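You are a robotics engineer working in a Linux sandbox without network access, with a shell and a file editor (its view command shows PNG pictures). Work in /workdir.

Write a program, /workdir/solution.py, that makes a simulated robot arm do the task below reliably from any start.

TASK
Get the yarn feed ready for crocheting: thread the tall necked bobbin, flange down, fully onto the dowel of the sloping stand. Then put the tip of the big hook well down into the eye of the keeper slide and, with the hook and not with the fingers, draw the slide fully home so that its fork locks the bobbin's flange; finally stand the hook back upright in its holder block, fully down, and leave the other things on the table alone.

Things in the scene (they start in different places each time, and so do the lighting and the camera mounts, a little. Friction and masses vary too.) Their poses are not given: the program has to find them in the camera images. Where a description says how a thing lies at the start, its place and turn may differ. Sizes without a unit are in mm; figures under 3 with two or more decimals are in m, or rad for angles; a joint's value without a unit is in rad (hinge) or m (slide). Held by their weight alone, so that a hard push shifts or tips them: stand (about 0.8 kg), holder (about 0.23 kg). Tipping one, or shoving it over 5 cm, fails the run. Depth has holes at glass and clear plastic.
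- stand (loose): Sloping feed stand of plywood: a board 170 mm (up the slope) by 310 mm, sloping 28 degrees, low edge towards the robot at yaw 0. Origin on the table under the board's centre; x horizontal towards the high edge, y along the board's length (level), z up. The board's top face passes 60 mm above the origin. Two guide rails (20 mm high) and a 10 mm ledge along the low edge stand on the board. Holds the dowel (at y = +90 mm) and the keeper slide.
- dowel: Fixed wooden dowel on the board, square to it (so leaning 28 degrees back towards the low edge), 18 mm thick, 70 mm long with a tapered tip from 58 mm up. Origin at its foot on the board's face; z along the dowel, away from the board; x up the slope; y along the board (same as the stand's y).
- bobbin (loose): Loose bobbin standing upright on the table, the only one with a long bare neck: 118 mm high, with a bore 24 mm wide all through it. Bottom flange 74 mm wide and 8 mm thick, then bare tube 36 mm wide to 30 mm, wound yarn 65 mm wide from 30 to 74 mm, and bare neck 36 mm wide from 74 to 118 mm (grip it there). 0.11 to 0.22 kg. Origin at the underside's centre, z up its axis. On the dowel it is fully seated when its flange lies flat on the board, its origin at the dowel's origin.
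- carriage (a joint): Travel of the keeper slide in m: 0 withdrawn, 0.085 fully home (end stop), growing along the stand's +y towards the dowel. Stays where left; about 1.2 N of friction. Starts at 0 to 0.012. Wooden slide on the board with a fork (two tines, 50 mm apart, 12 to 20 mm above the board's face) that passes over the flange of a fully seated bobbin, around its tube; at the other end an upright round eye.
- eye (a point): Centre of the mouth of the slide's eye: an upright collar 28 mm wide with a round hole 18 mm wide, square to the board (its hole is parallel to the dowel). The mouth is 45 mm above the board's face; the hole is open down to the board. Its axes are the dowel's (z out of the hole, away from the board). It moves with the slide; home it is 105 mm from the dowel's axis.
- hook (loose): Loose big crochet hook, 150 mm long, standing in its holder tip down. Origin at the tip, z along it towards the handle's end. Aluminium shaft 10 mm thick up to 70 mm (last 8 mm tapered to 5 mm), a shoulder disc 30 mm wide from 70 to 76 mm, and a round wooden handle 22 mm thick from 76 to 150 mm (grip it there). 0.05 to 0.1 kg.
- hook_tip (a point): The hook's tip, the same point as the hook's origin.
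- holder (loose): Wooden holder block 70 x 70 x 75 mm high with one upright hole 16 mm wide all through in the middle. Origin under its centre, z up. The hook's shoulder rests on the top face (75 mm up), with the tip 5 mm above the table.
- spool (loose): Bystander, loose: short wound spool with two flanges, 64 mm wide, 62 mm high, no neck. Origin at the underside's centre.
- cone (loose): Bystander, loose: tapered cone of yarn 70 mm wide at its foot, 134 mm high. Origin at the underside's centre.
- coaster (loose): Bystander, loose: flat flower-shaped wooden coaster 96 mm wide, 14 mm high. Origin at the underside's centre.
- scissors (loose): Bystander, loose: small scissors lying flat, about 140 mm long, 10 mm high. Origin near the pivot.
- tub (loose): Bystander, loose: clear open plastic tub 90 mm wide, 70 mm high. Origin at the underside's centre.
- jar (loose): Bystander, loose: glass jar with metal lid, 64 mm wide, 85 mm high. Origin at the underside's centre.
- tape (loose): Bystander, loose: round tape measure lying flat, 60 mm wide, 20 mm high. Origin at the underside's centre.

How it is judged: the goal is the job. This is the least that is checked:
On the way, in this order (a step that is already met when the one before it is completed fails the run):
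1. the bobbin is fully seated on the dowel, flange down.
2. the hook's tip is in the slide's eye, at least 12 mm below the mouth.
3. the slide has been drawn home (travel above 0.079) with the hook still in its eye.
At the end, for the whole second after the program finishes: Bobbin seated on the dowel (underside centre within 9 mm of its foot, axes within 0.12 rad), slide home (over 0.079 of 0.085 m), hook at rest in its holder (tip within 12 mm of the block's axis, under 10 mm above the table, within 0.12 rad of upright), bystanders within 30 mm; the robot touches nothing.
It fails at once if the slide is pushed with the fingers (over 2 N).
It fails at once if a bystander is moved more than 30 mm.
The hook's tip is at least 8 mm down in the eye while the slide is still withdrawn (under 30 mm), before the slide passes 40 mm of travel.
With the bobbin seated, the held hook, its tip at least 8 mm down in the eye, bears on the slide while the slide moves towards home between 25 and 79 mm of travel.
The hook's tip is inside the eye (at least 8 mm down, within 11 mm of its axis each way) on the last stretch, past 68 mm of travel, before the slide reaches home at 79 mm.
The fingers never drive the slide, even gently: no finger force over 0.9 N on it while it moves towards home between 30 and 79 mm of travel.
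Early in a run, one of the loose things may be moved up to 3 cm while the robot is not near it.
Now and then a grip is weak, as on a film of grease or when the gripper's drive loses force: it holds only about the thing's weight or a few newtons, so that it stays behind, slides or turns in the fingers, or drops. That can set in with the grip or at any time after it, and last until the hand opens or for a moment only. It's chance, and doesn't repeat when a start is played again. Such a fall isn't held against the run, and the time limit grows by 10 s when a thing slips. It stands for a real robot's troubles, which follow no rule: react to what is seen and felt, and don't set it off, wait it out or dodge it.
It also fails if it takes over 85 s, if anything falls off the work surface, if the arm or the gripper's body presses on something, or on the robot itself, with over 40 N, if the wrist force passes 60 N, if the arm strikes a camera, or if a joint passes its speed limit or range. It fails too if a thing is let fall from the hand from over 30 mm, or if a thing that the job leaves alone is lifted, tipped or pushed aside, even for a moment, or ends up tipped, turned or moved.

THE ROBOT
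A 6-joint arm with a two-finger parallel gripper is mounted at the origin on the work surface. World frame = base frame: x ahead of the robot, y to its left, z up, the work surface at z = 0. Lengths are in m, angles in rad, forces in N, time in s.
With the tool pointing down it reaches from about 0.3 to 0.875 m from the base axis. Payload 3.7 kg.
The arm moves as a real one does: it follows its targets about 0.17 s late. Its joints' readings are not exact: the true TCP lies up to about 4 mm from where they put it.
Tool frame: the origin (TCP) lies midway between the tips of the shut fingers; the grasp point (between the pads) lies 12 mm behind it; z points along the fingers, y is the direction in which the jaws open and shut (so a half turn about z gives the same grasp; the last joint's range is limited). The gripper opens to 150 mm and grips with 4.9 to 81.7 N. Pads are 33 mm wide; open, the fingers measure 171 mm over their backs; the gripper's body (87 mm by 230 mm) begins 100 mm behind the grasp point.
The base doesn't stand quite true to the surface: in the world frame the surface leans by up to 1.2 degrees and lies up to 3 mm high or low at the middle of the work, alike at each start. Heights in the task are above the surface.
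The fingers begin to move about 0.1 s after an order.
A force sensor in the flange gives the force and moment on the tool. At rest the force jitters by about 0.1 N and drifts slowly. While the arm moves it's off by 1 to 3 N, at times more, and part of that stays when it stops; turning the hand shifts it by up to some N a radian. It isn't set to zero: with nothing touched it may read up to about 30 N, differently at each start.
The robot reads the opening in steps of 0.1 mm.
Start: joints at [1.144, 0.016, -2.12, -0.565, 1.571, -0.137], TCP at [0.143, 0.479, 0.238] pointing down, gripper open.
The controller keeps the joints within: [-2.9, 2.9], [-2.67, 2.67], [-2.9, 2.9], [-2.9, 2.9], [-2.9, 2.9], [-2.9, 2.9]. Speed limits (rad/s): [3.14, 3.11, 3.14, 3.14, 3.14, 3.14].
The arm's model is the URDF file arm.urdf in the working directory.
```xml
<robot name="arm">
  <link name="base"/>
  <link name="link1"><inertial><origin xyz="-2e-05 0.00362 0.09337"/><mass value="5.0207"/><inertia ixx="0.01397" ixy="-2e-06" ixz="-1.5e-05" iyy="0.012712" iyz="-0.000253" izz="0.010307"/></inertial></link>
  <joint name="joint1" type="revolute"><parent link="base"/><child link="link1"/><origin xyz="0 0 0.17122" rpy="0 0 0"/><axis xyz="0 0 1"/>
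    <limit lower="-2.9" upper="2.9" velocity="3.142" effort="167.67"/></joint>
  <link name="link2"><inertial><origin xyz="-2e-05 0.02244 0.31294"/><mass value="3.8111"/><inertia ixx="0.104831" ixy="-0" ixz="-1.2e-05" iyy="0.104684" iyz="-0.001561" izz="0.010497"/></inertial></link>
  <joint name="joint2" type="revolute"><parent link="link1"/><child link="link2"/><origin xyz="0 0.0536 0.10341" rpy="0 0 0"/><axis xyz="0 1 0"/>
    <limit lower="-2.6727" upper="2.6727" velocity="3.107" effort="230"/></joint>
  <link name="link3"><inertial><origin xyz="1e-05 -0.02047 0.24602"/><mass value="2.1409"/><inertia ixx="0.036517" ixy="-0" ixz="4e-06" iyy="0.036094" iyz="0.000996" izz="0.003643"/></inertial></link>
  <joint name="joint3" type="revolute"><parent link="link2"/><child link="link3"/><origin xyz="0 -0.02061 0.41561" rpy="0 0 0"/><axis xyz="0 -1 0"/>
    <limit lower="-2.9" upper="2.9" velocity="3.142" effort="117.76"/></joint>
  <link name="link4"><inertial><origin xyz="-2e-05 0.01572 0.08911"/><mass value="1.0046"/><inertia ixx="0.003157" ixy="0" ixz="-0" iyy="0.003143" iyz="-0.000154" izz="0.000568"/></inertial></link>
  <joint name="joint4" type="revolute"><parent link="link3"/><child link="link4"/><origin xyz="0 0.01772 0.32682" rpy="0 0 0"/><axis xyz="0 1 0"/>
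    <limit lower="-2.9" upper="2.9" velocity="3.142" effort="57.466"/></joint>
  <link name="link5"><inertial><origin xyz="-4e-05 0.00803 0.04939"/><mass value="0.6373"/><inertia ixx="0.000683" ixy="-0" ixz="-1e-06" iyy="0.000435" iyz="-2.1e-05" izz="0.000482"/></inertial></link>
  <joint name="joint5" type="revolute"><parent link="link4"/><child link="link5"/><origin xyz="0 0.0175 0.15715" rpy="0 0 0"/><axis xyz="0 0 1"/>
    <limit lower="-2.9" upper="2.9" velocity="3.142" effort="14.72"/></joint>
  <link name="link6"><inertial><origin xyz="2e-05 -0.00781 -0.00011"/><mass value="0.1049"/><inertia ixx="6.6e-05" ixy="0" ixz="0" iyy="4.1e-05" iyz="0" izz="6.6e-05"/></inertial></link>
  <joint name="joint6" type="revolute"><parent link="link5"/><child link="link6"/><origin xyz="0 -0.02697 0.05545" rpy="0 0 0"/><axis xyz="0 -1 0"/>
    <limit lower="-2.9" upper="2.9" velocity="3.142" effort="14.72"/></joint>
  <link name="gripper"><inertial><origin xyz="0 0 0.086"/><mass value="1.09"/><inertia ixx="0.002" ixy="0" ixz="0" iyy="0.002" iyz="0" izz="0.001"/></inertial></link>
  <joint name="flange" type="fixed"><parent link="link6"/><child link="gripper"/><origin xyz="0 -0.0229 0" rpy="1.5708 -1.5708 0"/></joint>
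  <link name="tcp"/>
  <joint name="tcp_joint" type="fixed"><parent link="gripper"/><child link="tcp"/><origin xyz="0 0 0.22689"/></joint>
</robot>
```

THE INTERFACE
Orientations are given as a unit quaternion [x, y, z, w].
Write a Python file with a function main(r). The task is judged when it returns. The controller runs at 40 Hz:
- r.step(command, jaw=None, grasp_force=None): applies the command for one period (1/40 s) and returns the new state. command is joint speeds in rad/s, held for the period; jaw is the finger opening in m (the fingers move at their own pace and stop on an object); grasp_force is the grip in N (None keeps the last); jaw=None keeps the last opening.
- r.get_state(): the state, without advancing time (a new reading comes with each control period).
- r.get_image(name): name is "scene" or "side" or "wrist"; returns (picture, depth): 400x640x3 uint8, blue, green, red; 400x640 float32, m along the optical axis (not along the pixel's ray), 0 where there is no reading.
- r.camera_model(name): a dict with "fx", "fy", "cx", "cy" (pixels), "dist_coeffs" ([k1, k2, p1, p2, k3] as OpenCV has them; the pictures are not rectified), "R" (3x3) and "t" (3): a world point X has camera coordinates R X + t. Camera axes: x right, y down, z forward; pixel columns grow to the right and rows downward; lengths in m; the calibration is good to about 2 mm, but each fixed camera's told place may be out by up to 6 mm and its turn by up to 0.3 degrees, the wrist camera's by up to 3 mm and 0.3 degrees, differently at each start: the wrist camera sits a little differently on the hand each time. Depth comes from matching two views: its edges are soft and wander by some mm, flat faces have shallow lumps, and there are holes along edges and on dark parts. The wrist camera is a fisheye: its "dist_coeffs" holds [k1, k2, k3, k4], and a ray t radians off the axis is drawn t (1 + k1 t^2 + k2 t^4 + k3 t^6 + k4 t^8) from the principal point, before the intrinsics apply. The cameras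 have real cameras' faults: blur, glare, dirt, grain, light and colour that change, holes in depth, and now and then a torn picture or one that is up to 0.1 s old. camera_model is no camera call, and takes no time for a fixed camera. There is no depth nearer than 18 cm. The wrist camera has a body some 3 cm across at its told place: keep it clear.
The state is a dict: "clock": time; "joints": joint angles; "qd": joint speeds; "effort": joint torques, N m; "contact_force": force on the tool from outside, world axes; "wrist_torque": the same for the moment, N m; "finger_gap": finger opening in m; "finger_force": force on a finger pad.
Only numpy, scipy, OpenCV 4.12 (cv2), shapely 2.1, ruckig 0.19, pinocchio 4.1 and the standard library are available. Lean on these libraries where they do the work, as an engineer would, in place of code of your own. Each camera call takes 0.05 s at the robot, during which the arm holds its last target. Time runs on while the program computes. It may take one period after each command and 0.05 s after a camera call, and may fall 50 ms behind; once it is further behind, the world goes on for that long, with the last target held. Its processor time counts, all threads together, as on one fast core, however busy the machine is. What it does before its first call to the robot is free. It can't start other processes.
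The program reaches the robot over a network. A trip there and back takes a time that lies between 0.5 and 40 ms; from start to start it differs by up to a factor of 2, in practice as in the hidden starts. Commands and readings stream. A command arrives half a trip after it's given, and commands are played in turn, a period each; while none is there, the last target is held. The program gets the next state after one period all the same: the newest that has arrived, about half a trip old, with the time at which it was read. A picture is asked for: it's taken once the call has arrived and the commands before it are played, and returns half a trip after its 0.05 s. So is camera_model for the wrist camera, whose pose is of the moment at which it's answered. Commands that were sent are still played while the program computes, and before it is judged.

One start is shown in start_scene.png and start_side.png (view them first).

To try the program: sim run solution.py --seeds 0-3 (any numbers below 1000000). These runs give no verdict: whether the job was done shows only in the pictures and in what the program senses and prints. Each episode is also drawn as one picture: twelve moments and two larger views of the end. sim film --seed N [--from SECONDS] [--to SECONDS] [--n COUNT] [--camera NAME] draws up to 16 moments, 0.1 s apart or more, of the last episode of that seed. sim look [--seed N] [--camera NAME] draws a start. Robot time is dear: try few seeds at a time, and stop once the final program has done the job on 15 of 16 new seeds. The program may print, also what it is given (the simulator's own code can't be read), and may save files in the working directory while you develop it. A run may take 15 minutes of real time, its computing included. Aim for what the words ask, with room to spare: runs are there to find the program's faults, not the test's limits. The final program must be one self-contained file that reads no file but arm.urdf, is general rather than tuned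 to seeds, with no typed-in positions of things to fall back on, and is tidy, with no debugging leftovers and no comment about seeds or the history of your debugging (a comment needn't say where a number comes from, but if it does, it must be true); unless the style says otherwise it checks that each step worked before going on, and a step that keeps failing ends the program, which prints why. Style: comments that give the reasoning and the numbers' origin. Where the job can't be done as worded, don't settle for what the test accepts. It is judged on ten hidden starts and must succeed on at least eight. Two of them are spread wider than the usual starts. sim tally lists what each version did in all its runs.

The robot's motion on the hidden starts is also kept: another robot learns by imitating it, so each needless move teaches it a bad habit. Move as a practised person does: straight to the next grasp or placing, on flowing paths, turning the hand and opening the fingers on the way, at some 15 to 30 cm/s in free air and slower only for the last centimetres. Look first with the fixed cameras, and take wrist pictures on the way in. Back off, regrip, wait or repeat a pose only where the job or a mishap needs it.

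View /workdir/start_scene.png

View /workdir/start_side.png

```bash
cd /workdir; ls -la; sim --help; sim run --help; sim look --help; sim film --help; nproc; python3 -V; cat arm.urdf | head -50
```

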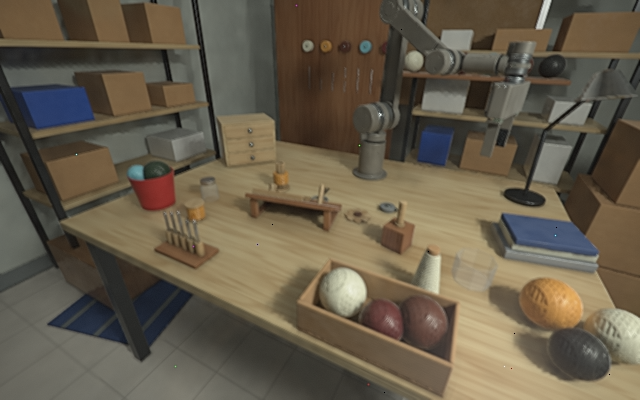

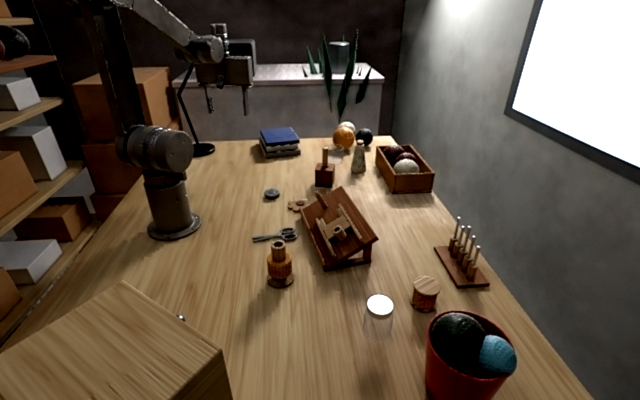

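```text
total 640
drwxr-xr-x  3 agent agent   4096 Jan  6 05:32 .
drwxr-xr-x 23 root  root    4096 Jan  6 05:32 ..
-rw-r--r--  1 agent agent   3048 Jan  1  1970 arm.urdf
drwxr-xr-x  2 agent agent   4096 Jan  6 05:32 pics
-rw-r--r--  1 agent agent 315976 Jan  1  1970 start_scene.png
-rw-r--r--  1 agent agent 319005 Jan  1  1970 start_side.png
usage: sim [-h] {run,look,film,tally} ...

positional arguments:
  {run,look,film,tally}

options:
  -h, --help            show this help message and exit
usage: sim run [-h] [--seeds SEEDS] [--film] program

positional arguments:
  program

options:
  -h, --help     show this help message and exit
  --seeds SEEDS
  --film
usage: sim look [-h] [--seed SEED] [--camera CAMERA]

options:
  -h, --help       show this help message and exit
  --seed SEED
  --camera CAMERA
usage: sim film [-h] [--seed SEED] [--from START] [--to STOP] [--n N]
                [--camera CAMERA]

options:
  -h, --help       show this help message and exit
  --seed SEED
  --from START
  --to STOP
  --n N
  --camera CAMERA
4
Python 3.13.15
<robot name="arm">
  <link name="base"/>
  <link name="link1"><inertial><origin xyz="-2e-05 0.00362 0.09337"/><mass value="5.0207"/><inertia ixx="0.01397" ixy="-2e-06" ixz="-1.5e-05" iyy="0.012712" iyz="-0.000253" izz="0.010307"/></inertial></link>
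  <joint name="joint1" type="revolute"><parent link="base"/><child link="link1"/><origin xyz="0 0 0.17122" rpy="0 0 0"/><axis xyz="0 0 1"/>
    <limit lower="-2.9" upper="2.9" velocity="3.142" effort="167.67"/></joint>
  <link name="link2"><inertial><origin xyz="-2e-05 0.02244 0.31294"/><mass value="3.8111"/><inertia ixx="0.104831" ixy="-0" ixz="-1.2e-05" iyy="0.104684" iyz="-0.001561" izz="0.010497"/></inertial></link>
  <joint name="joint2" type="revolute"><parent link="link1"/><child link="link2"/><origin xyz="0 0.0536 0.10341" rpy="0 0 0"/><axis xyz="0 1 0"/>
    <limit lower="-2.6727" upper="2.6727" velocity="3.107" effort="230"/></joint>
  <link name="link3"><inertial><origin xyz="1e-05 -0.02047 0.24602"/><mass value="2.1409"/><inertia ixx="0.036517" ixy="-0" ixz="4e-06" iyy="0.036094" iyz="0.000996" izz="0.003643"/></inertial></link>
  <joint name="joint3" type="revolute"><parent link="link2"/><child link="link3"/><origin xyz="0 -0.02061 0.41561" rpy="0 0 0"/><axis xyz="0 -1 0"/>
    <limit lower="-2.9" upper="2.9" velocity="3.142" effort="117.76"/></joint>
  <link name="link4"><inertial><origin xyz="-2e-05 0.01572 0.08911"/><mass value="1.0046"/><inertia ixx="0.003157" ixy="0" ixz="-0" iyy="0.003143" iyz="-0.000154" izz="0.000568"/></inertial></link>
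  <joint name="joint4" type="revolute"><parent link="link3"/><child link="link4"/><origin xyz="0 0.01772 0.32682" rpy="0 0 0"/><axis xyz="0 1 0"/>
    <limit lower="-2.9" upper="2.9" velocity="3.142" effort="57.466"/></joint>
  <link name="link5"><inertial><origin xyz="-4e-05 0.00803 0.04939"/><mass value="0.6373"/><inertia ixx="0.000683" ixy="-0" ixz="-1e-06" iyy="0.000435" iyz="-2.1e-05" izz="0.000482"/></inertial></link>
  <joint name="joint5" type="revolute"><parent link="link4"/><child link="link5"/><origin xyz="0 0.0175 0.15715" rpy="0 0 0"/><axis xyz="0 0 1"/>
    <limit lower="-2.9" upper="2.9" velocity="3.142" effort="14.72"/></joint>
  <link name="link6"><inertial><origin xyz="2e-05 -0.00781 -0.00011"/><mass value="0.1049"/><inertia ixx="6.6e-05" ixy="0" ixz="0" iyy="4.1e-05" iyz="0" izz="6.6e-05"/></inertial></link>
  <joint name="joint6" type="revolute"><parent link="link5"/><child link="link6"/><origin xyz="0 -0.02697 0.05545" rpy="0 0 0"/><axis xyz="0 -1 0"/>
    <limit lower="-2.9" upper="2.9" velocity="3.142" effort="14.72"/></joint>
  <link name="gripper"><inertial><origin xyz="0 0 0.086"/><mass value="1.09"/><inertia ixx="0.002" ixy="0" ixz="0" iyy="0.002" iyz="0" izz="0.001"/></inertial></link>
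  <joint name="flange" type="fixed"><parent link="link6"/><child link="gripper"/><origin xyz="0 -0.0229 0" rpy="1.5708 -1.5708 0"/></joint>
  <link name="tcp"/>
  <joint name="tcp_joint" type="fixed"><parent link="gripper"/><child link="tcp"/><origin xyz="0 0 0.22689"/></joint>
</robot>
```

```bash
cd /workdir; for s in 1 2 3; do sim look --seed $s; done; sim look --seed 1 --camera wrist; ls pics; sim tally; python3 -c "import matplotlib; print(matplotlib.__version__)"; pip list 2>/dev/null
```

```text
picture: /workdir/pics/look_1.png
picture: /workdir/pics/look_2.png
picture: /workdir/pics/look_3.png
picture: /workdir/pics/look_4.png
look_1.png
look_2.png
look_3.png
look_4.png
no runs yet
Traceback (most recent call last):
  File "<string>", line 1, in <module>
    import matplotlib; print(matplotlib.__version__)
    ^^^^^^^^^^^^^^^^^
ModuleNotFoundError: No module named 'matplotlib'
```

View /workdir/pics/look_1.png

View /workdir/pics/look_2.png

View /workdir/pics/look_3.png

View /workdir/pics/look_4.png

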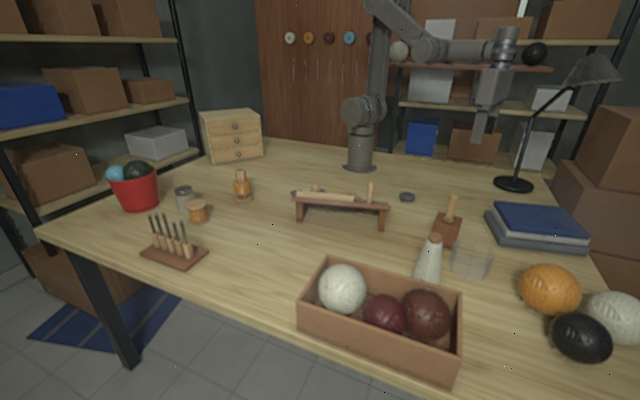

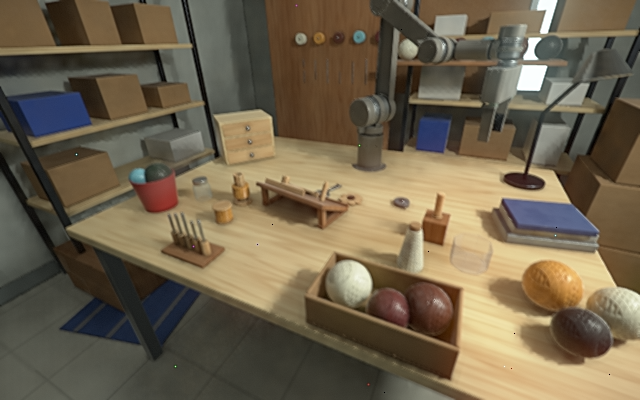

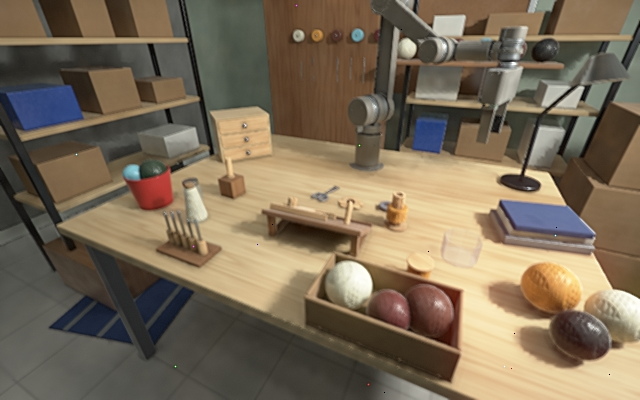

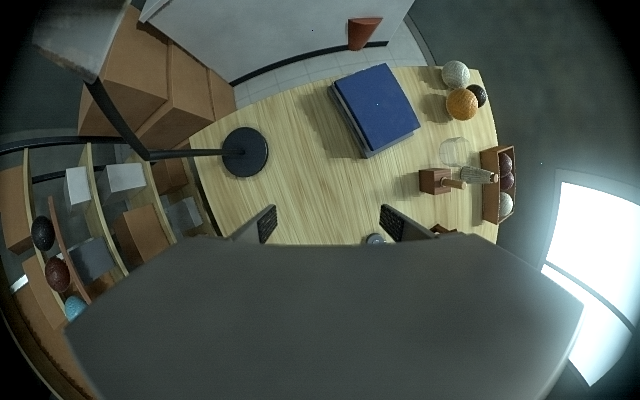

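```bash
cd /workdir; mkdir -p dev data; cat > dev/probe0.py <<'E'
import numpy as np, pickle, time, os
def main(r):
    d={}
    s=r.get_state(); print(s)
    for n in ("scene","side","wrist"):
        d[n]=dict(model=r.camera_model(n), ims=[r.get_image(n) for _ in range(3)])
        print(n,d[n]['model'], r.get_state()['clock'])
    d['state']=r.get_state()
    k=len([f for f in os.listdir('data') if f.startswith('p0_')])
    pickle.dump(d,open('data/p0_%d_%d.pkl'%(k,int(time.time()*1000)%100000),'wb'))
E
time sim run dev/probe0.py --seeds 0-3; ls data pics
```

```text
seed 0: ran (1.76 s)
  peaks (forces smoothed over 0.04 s; joint_speed as a share of its limit): {'wrist_N': 0.04, 'joint_speed': 0.0}
  printed:
    {'clock': 0.0, 'joints': array([ 1.14418902,  0.01619215, -2.1196072 , -0.56426408,  1.57080477,
           -0.13684223]), 'qd': array([ 0.00064631, -0.00256322, -0.00160709, -0.00141547, -0.00063837,
           -0.0001366 ]), 'effort': array([-2.37064053e-01, -2.08053847e+01,  1.84066479e+01, -4.79715260e+00,
           -1.54513628e-02,  4.02951278e-03]), 'contact_force': array([ 3.15790241,  5.51183226, -9.1967454 ]), 'wrist_torque': array([ 0.13781117, -0.18321318, -0.06127927]), 'finger_force': 0.0, 'finger_gap': 0.15}
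    scene {'fx': 289.15000000000003, 'fy': 289.15000000000003, 'cx': 321.6277777777778, 'cy': 196.1, 'dist_coeffs': array([0., 0., 0., 0., 0.]), 'R': array([[-0.42819872,  0.9036435 ,  0.0086191 ],
           [ 0.42334252,  0.20901242, -0.88152987],
           [-0.79839024, -0.37382113, -0.47204956]]), 't': array([ 0.20676245, -0.14397417,  1.436662  ])} 0.15
    side {'fx': 352.43333333333334, 'fy': 352.43333333333334, 'cx': 319.5, 'cy': 199.5, 'dist_coeffs': array([-0.05,  0.06,  0.  ,  0.  ,  0.  ]), 'R': array([[ 0.99309729, -0.11716294, -0.00553377],
           [-0.06143788, -0.47941204, -0.87543674],
           [ 0.09991579,  0.86973383, -0.48330104]]), 't': array([-0.51428299,  0.10504436,  1.13501568])} 0.3083
    wrist {'fx': 152.5, 'fy': 152.2, 'cx': 320.5, 'cy': 197.15, 'dist_coeffs': array([ 0.1013, -0.0175,  0.    ,  0.    ]), 'R': array([[ 9.58330646e-01, -2.85661276e-01, -9.14255901e-05],
           [-2.78641962e-01, -9.34852811e-01,  2.20020180e-01],
           [-6.29367148e-02, -2.10826606e-01, -9.75495316e-01]]), 't': array([0.01397128, 0.45839788, 0.56007901])} 0.4583
seed 1: ran (1.77 s)
  peaks (forces smoothed over 0.04 s; joint_speed as a share of its limit): {'wrist_N': 0.04, 'joint_speed': 0.0}
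  printed:
    {'clock': 0.0, 'joints': array([ 1.14420859,  0.01621008, -2.11963449, -0.56428356,  1.5708103 ,
           -0.13679047]), 'qd': array([ 1.68415753e-05, -2.11948803e-03, -1.47283545e-03, -1.07451332e-03,
            1.11325762e-03,  6.57649763e-04]), 'effort': array([-2.34843222e-01, -2.08188141e+01,  1.84117166e+01, -4.79563171e+00,
           -4.13450046e-03,  9.46994222e-03]), 'contact_force': array([ 0.66673665, -5.65219175, -2.38223285]), 'wrist_torque': array([-0.05031552,  0.02632979, -0.05748192]), 'finger_force': 0.0, 'finger_gap': 0.15}
    scene {'fx': 289.15000000000003, 'fy': 289.15000000000003, 'cx': 321.6277777777778, 'cy': 196.1, 'dist_coeffs': array([0., 0., 0., 0., 0.]), 'R': array([[-0.39816249,  0.91728061,  0.00793149],
           [ 0.4117979 ,  0.18646129, -0.89199477],
           [-0.81968843, -0.35189269, -0.45197612]]), 't': array([ 0.1840734 , -0.14569789,  1.42181325])} 0.1583
    side {'fx': 352.43333333333334, 'fy': 352.43333333333334, 'cx': 319.5, 'cy': 199.5, 'dist_coeffs': array([-0.05,  0.06,  0.  ,  0.  ,  0.  ]), 'R': array([[ 0.99025443, -0.13397314, -0.03804419],
           [-0.09923315, -0.48707496, -0.86770431],
           [ 0.0977187 ,  0.86302328, -0.49562271]]), 't': array([-0.5064677 ,  0.12717113,  1.13174677])} 0.3083
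    wrist {'fx': 152.5, 'fy': 152.2, 'cx': 320.5, 'cy': 197.15, 'dist_coeffs': array([ 0.1013, -0.0175,  0.    ,  0.    ]), 'R': array([[ 9.58330646e-01, -2.85661276e-01, -9.14255901e-05],
           [-2.78641962e-01, -9.34852811e-01,  2.20020180e-01],
           [-6.29367148e-02, -2.10826606e-01, -9.75495316e-01]]), 't': array([0.01397042, 0.4583974 , 0.56008052])} 0.4667
seed 2: ran (1.77 s)
  peaks (forces smoothed over 0.04 s; joint_speed as a share of its limit): {'wrist_N': 0.04, 'joint_speed': 0.0}
  printed:
    {'clock': 0.0, 'joints': array([ 1.14423493,  0.01621075, -2.11962191, -0.56426591,  1.57078901,
           -0.13677477]), 'qd': array([-9.66720553e-05, -2.68781352e-03, -1.16671364e-04, -7.08201998e-04,
            6.72190950e-04, -8.05923822e-04]), 'effort': array([-2.37027263e-01, -2.08278415e+01,  1.84062476e+01, -4.79735676e+00,
           -1.45220966e-02, -7.44400692e-03]), 'contact_force': array([-0.24109385, -1.82693796, -7.99821069]), 'wrist_torque': array([ 0.06257112,  0.11261022, -0.02599188]), 'finger_force': 0.0, 'finger_gap': 0.15}
    scene {'fx': 289.15000000000003, 'fy': 289.15000000000003, 'cx': 321.6277777777778, 'cy': 196.1, 'dist_coeffs': array([0., 0., 0., 0., 0.]), 'R': array([[-0.43134716,  0.90194598, -0.02081057],
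           [ 0.42411251,  0.18236074, -0.8870587 ],
           [-0.796284  , -0.39145627, -0.46118736]]), 't': array([ 0.23012619, -0.15391255,  1.44553837])} 0.1583
    side {'fx': 352.43333333333334, 'fy': 352.43333333333334, 'cx': 319.5, 'cy': 199.5, 'dist_coeffs': array([-0.05,  0.06,  0.  ,  0.  ,  0.  ]), 'R': array([[ 0.99146803, -0.13034373, -0.00128887],
           [-0.06833933, -0.51135686, -0.85664689],
           [ 0.11099948,  0.84942608, -0.51590158]]), 't': array([-0.52341899,  0.10414395,  1.13440507])} 0.3083
    wrist {'fx': 152.5, 'fy': 152.2, 'cx': 320.5, 'cy': 197.15, 'dist_coeffs': array([ 0.1013, -0.0175,  0.    ,  0.    ]), 'R': array([[ 9.58330646e-01, -2.85661276e-01, -9.14255901e-05],
           [-2.78641962e-01, -9.34852811e-01,  2.20020180e-01],
           [-6.29367148e-02, -2.10826606e-01, -9.75495316e-01]]), 't': array([0.0139688 , 0.45839534, 0.56008218])} 0.4667
seed 3: ran (1.77 s)
  peaks (forces smoothed over 0.04 s; joint_speed as a share of its limit): {'wrist_N': 0.04, 'joint_speed': 0.0}
  printed:
    {'clock': 0.0, 'joints': array([ 1.14421595,  0.01620723, -2.11964145, -0.56426813,  1.57083664,
           -0.13680078]), 'qd': array([-2.46579352e-04, -1.82514306e-03, -5.95907582e-04, -5.27003778e-04,
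           -5.91918269e-05, -5.92160933e-04]), 'effort': array([-2.45598768e-01, -2.08430083e+01,  1.84039405e+01, -4.78586719e+00,
           -9.68940561e-03, -1.53559655e-03]), 'contact_force': array([2.72249783, 0.25725746, 0.77810945]), 'wrist_torque': array([-1.58321660e-05, -3.64578811e-02, -1.19042839e-02]), 'finger_force': 0.0, 'finger_gap': 0.15}
    scene {'fx': 289.15000000000003, 'fy': 289.15000000000003, 'cx': 321.6277777777778, 'cy': 196.1, 'dist_coeffs': array([0., 0., 0., 0., 0.]), 'R': array([[-0.42212481,  0.9065107 , -0.00699903],
           [ 0.42446216,  0.1908208 , -0.88510977],
           [-0.80102592, -0.37659762, -0.46532969]]), 't': array([ 0.22252118, -0.15419109,  1.44247889])} 0.1583
    side {'fx': 352.43333333333334, 'fy': 352.43333333333334, 'cx': 319.5, 'cy': 199.5, 'dist_coeffs': array([-0.05,  0.06,  0.  ,  0.  ,  0.  ]), 'R': array([[ 0.99195332, -0.12654519, -0.00386436],
           [-0.06509071, -0.48357279, -0.87288061],
           [ 0.10859014,  0.86610835, -0.48791855]]), 't': array([-0.50093993,  0.1116826 ,  1.11280849])} 0.3083
    wrist {'fx': 152.5, 'fy': 152.2, 'cx': 320.5, 'cy': 197.15, 'dist_coeffs': array([ 0.1013, -0.0175,  0.    ,  0.    ]), 'R': array([[ 9.58330646e-01, -2.85661276e-01, -9.14255901e-05],
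           [-2.78641962e-01, -9.34852811e-01,  2.20020180e-01],
           [-6.29367148e-02, -2.10826606e-01, -9.75495316e-01]]), 't': array([0.01397053, 0.45839686, 0.56007971])} 0.4667
4 run
data:
p0_0_26567.pkl
p0_1_26662.pkl
p0_2_27359.pkl
p0_3_27444.pkl

pics:
look_1.png
look_2.png
look_3.png
look_4.png

real	0m7.861s
user	0m0.021s
sys	0m0.012s
```

```bash
cd /workdir; cat > dev/util.py <<'E'
import numpy as np, cv2, pickle, glob
def rays(m, fish):
    u,v=np.meshgrid(np.arange(640.),np.arange(400.))
    K=np.array([[m['fx'],0,m['cx']],[0,m['fy'],m['cy']],[0,0,1]])
    if fish:
        x=(u-m['cx'])/m['fx']; y=(v-m['cy'])/m['fy']; rd=np.hypot(x,y)
        t=np.linspace(0,1.9,2000); k=m['dist_coeffs']; td=t*(1+k[0]*t**2+k[1]*t**4)
        th=np.interp(rd,td,t); s=np.tan(np.minimum(th,1.5))/np.maximum(rd,1e-9)
        return np.dstack([x*s,y*s,np.ones_like(x)])
    p=cv2.undistortPoints(np.dstack([u,v]).reshape(-1,1,2),K,np.array(m['dist_coeffs'])).reshape(400,640,2)
    return np.dstack([p,np.ones((400,640))])
def cloud(m,d,fish):
    return (rays(m,fish)*d[...,None]-m['t'])@m['R']
def top(P,C,x0=0,x1=1.0,y0=-.7,y1=.7,res=.002,zmax=.2,rad=0):
    H=int((x1-x0)/res);W=int((y1-y0)/res)
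    im=np.zeros((H,W,3),np.uint8);hm=im.copy()
    ok=(P[:,2]<zmax)&(P[:,2]>-.03);P=P[ok];C=C[ok]
    o=np.argsort(P[:,2]);P=P[o];C=C[o]
    i=((x1-P[:,0])/res).astype(int);j=((y1-P[:,1])/res).astype(int)
    ok=(i>=0)&(i<H-2)&(j>=0)&(j<W-2)
    col=cv2.applyColorMap(np.clip((P[:,2]+.02)/(zmax+.02)*255,0,255).astype(np.uint8)[:,None],cv2.COLORMAP_TURBO)[:,0]
    for a in range(rad+1):
      for b in range(rad+1):
        im[i[ok]+a,j[ok]+b]=C[ok];hm[i[ok]+a,j[ok]+b]=col[ok]
    return im,hm
def dcol(d,a,b):
    c=cv2.applyColorMap(np.clip((d-a)/(b-a)*255,0,255).astype(np.uint8),cv2.COLORMAP_TURBO);c[d==0]=0;return c
E
cat > dev/v1.py <<'E'
import sys; sys.path.insert(0,'dev')
from util import *
fs=sorted(glob.glob('data/p0_*'))
rows=[]
for f in fs:
    d=pickle.load(open(f,'rb'))
    Ps=[];Cs=[]
    for n in('scene','side'):
        m=d[n]['model'];im,dp=d[n]['ims'][0]
        print(n,-m['R'].T@m['t'])
        P=cloud(m,dp,False);Ps.append(P[dp>0]);Cs.append(im[dp>0])
    a,b=top(np.vstack(Ps),np.vstack(Cs),rad=1)
    rows.append(b)
cv2.imwrite('pics/a.png',np.vstack([np.hstack(rows[:2]),np.hstack(rows[2:])]))
d=pickle.load(open(fs[0],'rb'))
out=[]
for n in('scene','side','wrist'):
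    m=d[n]['model'];im,dp=d[n]['ims'][0]
    P=cloud(m,dp,n=='wrist'); z=P[...,2].copy(); z[dp==0]=0
    out.append(np.hstack([im,dcol(z,-.02,.16)]))
    print(n,np.median(np.abs(d[n]['ims'][1][1]-dp)[dp>0]))
cv2.imwrite('pics/b.png',np.vstack(out))
E
python3 dev/v1.py
```

View /workdir/pics/a.png

View /workdir/pics/b.png

```text
scene [1.31559959 0.38637127 0.53492362]
side [ 0.40015195 -0.97856291  0.67378135]
scene [1.31484297 0.37093915 0.53630964]
side [ 0.38333849 -0.9731976   0.63850966]
scene [1.29873307 0.35864575 0.51120391]
side [ 0.40355865 -0.98263501  0.65199819]
scene [1.29650272 0.38030746 0.54947603]
side [ 0.40378076 -0.99705692  0.63766803]
scene 0.004050255
side 0.0042244196
wrist 0.0016179234
```

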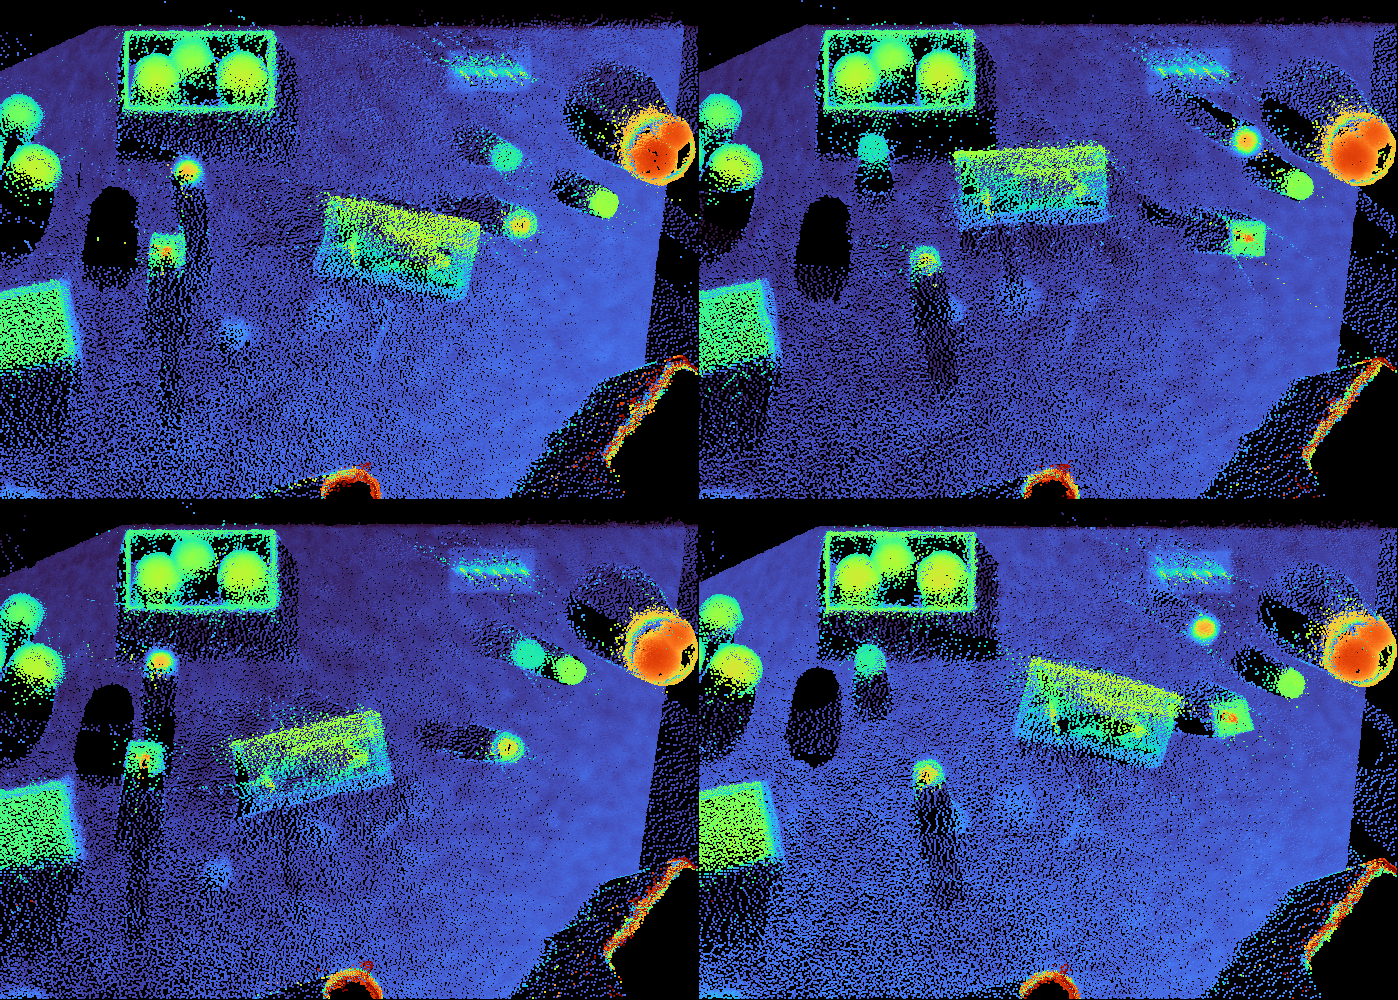

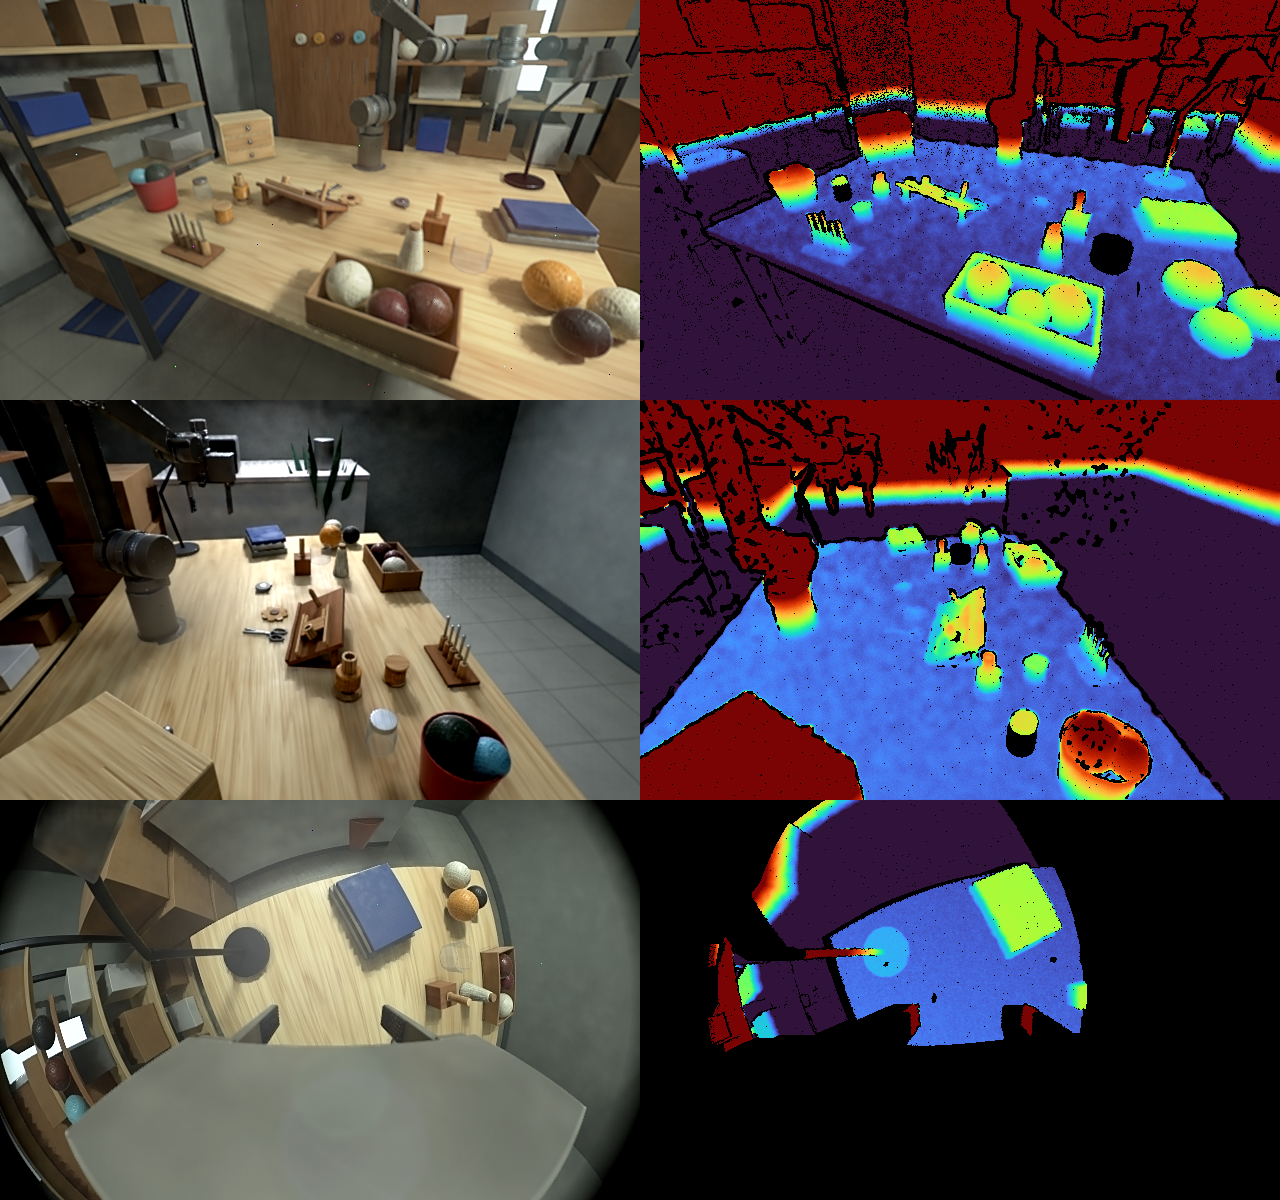

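```bash
cd /workdir; cat > dev/base.py <<'E'
import numpy as np, cv2, pinocchio as pin
from scipy import ndimage
from scipy.spatial.transform import Rotation as Rot
DT=1/40; SLOPE=np.radians(28)
M=pin.buildModelFromUrdf('arm.urdf'); D=M.createData(); TCP=M.getFrameId('tcp')
def fk(q):
    pin.framesForwardKinematics(M,D,q); return D.oMf[TCP].homogeneous.copy()
def ik(T,q,n=4):
    q=q.copy()
    for _ in range(n):
        C=fk(q); e=np.r_[T[:3,3]-C[:3,3],pin.log3(T[:3,:3]@C[:3,:3].T)]
        J=pin.computeFrameJacobian(M,D,q,TCP,pin.LOCAL_WORLD_ALIGNED)
        q+=np.linalg.solve(J.T@J+1e-6*np.eye(6),J.T@e)
    return q
def pose(R=None,p=(0,0,0)):
    T=np.eye(4); T[:3,3]=p
    if R is not None: T[:3,:3]=R
    return T
def rz(a): return pin.exp3(np.array([0,0,a*1.]))
def ry(a): return pin.exp3(np.array([0,a*1.,0]))
def rays(m, fish):
    u,v=np.meshgrid(np.arange(640.),np.arange(400.))
    K=np.array([[m['fx'],0,m['cx']],[0,m['fy'],m['cy']],[0,0,1]])
    if fish:
        x=(u-m['cx'])/m['fx']; y=(v-m['cy'])/m['fy']; rd=np.hypot(x,y)
        t=np.linspace(0,1.9,2000); k=m['dist_coeffs']; td=t*(1+k[0]*t**2+k[1]*t**4)
        th=np.interp(rd,td,t); s=np.tan(np.minimum(th,1.5))/np.maximum(rd,1e-9)
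        return np.dstack([x*s,y*s,np.ones_like(x)])
    p=cv2.undistortPoints(np.dstack([u,v]).reshape(-1,1,2),K,np.array(m['dist_coeffs'])).reshape(400,640,2)
    return np.dstack([p,np.ones((400,640))])
def cloud(m,d,fish):
    return (rays(m,fish)*d[...,None]-m['t'])@m['R']
def table(P):
    P=P[np.abs(P[:,2])<.025][::7]; A=np.c_[P[:,:2],np.ones(len(P))]; k=np.ones(len(P),bool)
    for tol in(.012,.006,.004,.004):
        c=np.linalg.lstsq(A[k],P[k,2],rcond=None)[0]; k=np.abs(A@c-P[:,2])<tol
    return c
def coarse(d):
    Ps=[];cs=[]
    for n in('scene','side'):
        m=d[n]['model'];dp=d[n]['ims'][0][1]; P=cloud(m,dp,False)[dp>0]
        r=np.hypot(P[:,0],P[:,1]); P=P[(r>.25)&(r<.9)&(P[:,0]>.2)&(abs(P[:,1])<.6)&(P[:,2]<.2)]
        c=table(P);cs.append(c); P[:,2]-=P[:,:2]@c[:2]+c[2]; Ps.append(P[P[:,2]>.012])
    P=np.vstack(Ps); Q=P[P[:,2]<.105]; best=(0,)
    for a in np.radians(np.arange(-60,61,2)):
        B=rz(a)@ry(-SLOPE); L=Q@B
        H,e0,e1=np.histogram2d(L[:,2],L[:,1],[np.arange(-.4,0,.003),np.arange(-.8,.8,.01)])
        H=ndimage.uniform_filter(np.sqrt(H),(3,31)); i,j=np.unravel_index(H.argmax(),H.shape)
        if H[i,j]>best[0]: best=(H[i,j],a,e0[i]+.0015,e1[j]+.005)
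    _,a,h,y=best; x=(.06*np.cos(SLOPE)-h)/np.sin(SLOPE)
    st=rz(a)@[x,y,0]
    peaks=[]
    G=np.zeros((250,300));i=(P[:,0]/.004).astype(int);j=((P[:,1]+.6)/.004).astype(int)
    k=P[:,2]>.1;np.add.at(G,(i[k],j[k]),1);G=ndimage.gaussian_filter(G,2.5)
    for i,j in zip(*np.nonzero((G==ndimage.maximum_filter(G,15))&(G>.2))):
        c=np.array([i*.004+.002,j*.004-.598]);k=np.hypot(*(P[:,:2]-c).T)<.03
        peaks.append((*c.round(3),np.percentile(P[k,2],98).round(3)))
    return st,a,peaks,cs
if __name__=='__main__':
    import glob,pickle
    np.set_printoptions(precision=4,suppress=True,legacy='1.25')
    for f in sorted(glob.glob('data/p0_*')):
        d=pickle.load(open(f,'rb'));print(coarse(d), d['scene']['model']['t'])
    m=d['wrist']['model'];T=fk(d['state']['joints']);print(T)
    print(np.linalg.inv(T)@np.linalg.inv(pose(m['R'],m['t'])))
E
python3 dev/base.py
```

```text
(array([ 0.5057, -0.0942,  0.    ]), -0.17453292519943295, [(0.206, -0.598, 0.193), (0.478, -0.186, 0.101), (0.502, -0.002, 0.111), (0.502, 0.37, 0.153), (0.554, -0.334, 0.115), (0.65, -0.598, 0.164), (0.666, 0.326, 0.131), (0.858, -0.222, 0.101), (0.858, 0.214, 0.112)], [array([-0.0151, -0.0013,  0.002 ]), array([-0.01  , -0.0045,  0.0063])]) [ 0.2301 -0.1539  1.4455]
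(array([0.6285, 0.037 , 0.    ]), 0.03490658503988659, [(0.206, -0.598, 0.194), (0.486, 0.242, 0.114), (0.526, -0.398, 0.15), (0.598, 0.126, 0.117), (0.654, -0.598, 0.166), (0.718, -0.398, 0.132), (0.858, 0.218, 0.112), (0.862, -0.222, 0.102)], [array([-0.0135, -0.0083,  0.0043]), array([-0.0117, -0.0107, -0.001 ])]) [ 0.2225 -0.1542  1.4425]
(array([0.4771, 0.0758, 0.    ]), 0.20943951023931956, [(0.206, -0.598, 0.194), (0.434, 0.162, 0.112), (0.486, 0.41, 0.152), (0.506, -0.322, 0.114), (0.654, -0.598, 0.166), (0.686, 0.378, 0.134), (0.858, 0.218, 0.111), (0.862, -0.226, 0.112)], [array([-0.0138, -0.0046,  0.0005]), array([-0.0161, -0.0066,  0.0043])]) [ 0.1841 -0.1457  1.4218]
(array([ 0.572 , -0.0962,  0.    ]), -0.24434609527920614, [(0.206, -0.598, 0.193), (0.458, 0.242, 0.115), (0.566, -0.366, 0.152), (0.574, -0.002, 0.111), (0.642, -0.118, 0.102), (0.654, -0.598, 0.166), (0.746, -0.314, 0.132), (0.854, 0.222, 0.11)], [array([-0.0193, -0.0024,  0.015 ]), array([-0.0205, -0.0036,  0.0081])]) [ 0.2068 -0.144   1.4367]
[[ 0.2858  0.9583 -0.0002  0.1428]
 [ 0.9583 -0.2858 -0.0005  0.479 ]
 [-0.0006 -0.0001 -1.      0.2384]
 [ 0.      0.      0.      1.    ]]
[[ 0.0001 -0.9756 -0.2195  0.0704]
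 [ 1.      0.0001 -0.     -0.014 ]
 [ 0.     -0.2195  0.9756 -0.2072]
 [ 0.      0.      0.      1.    ]]
```

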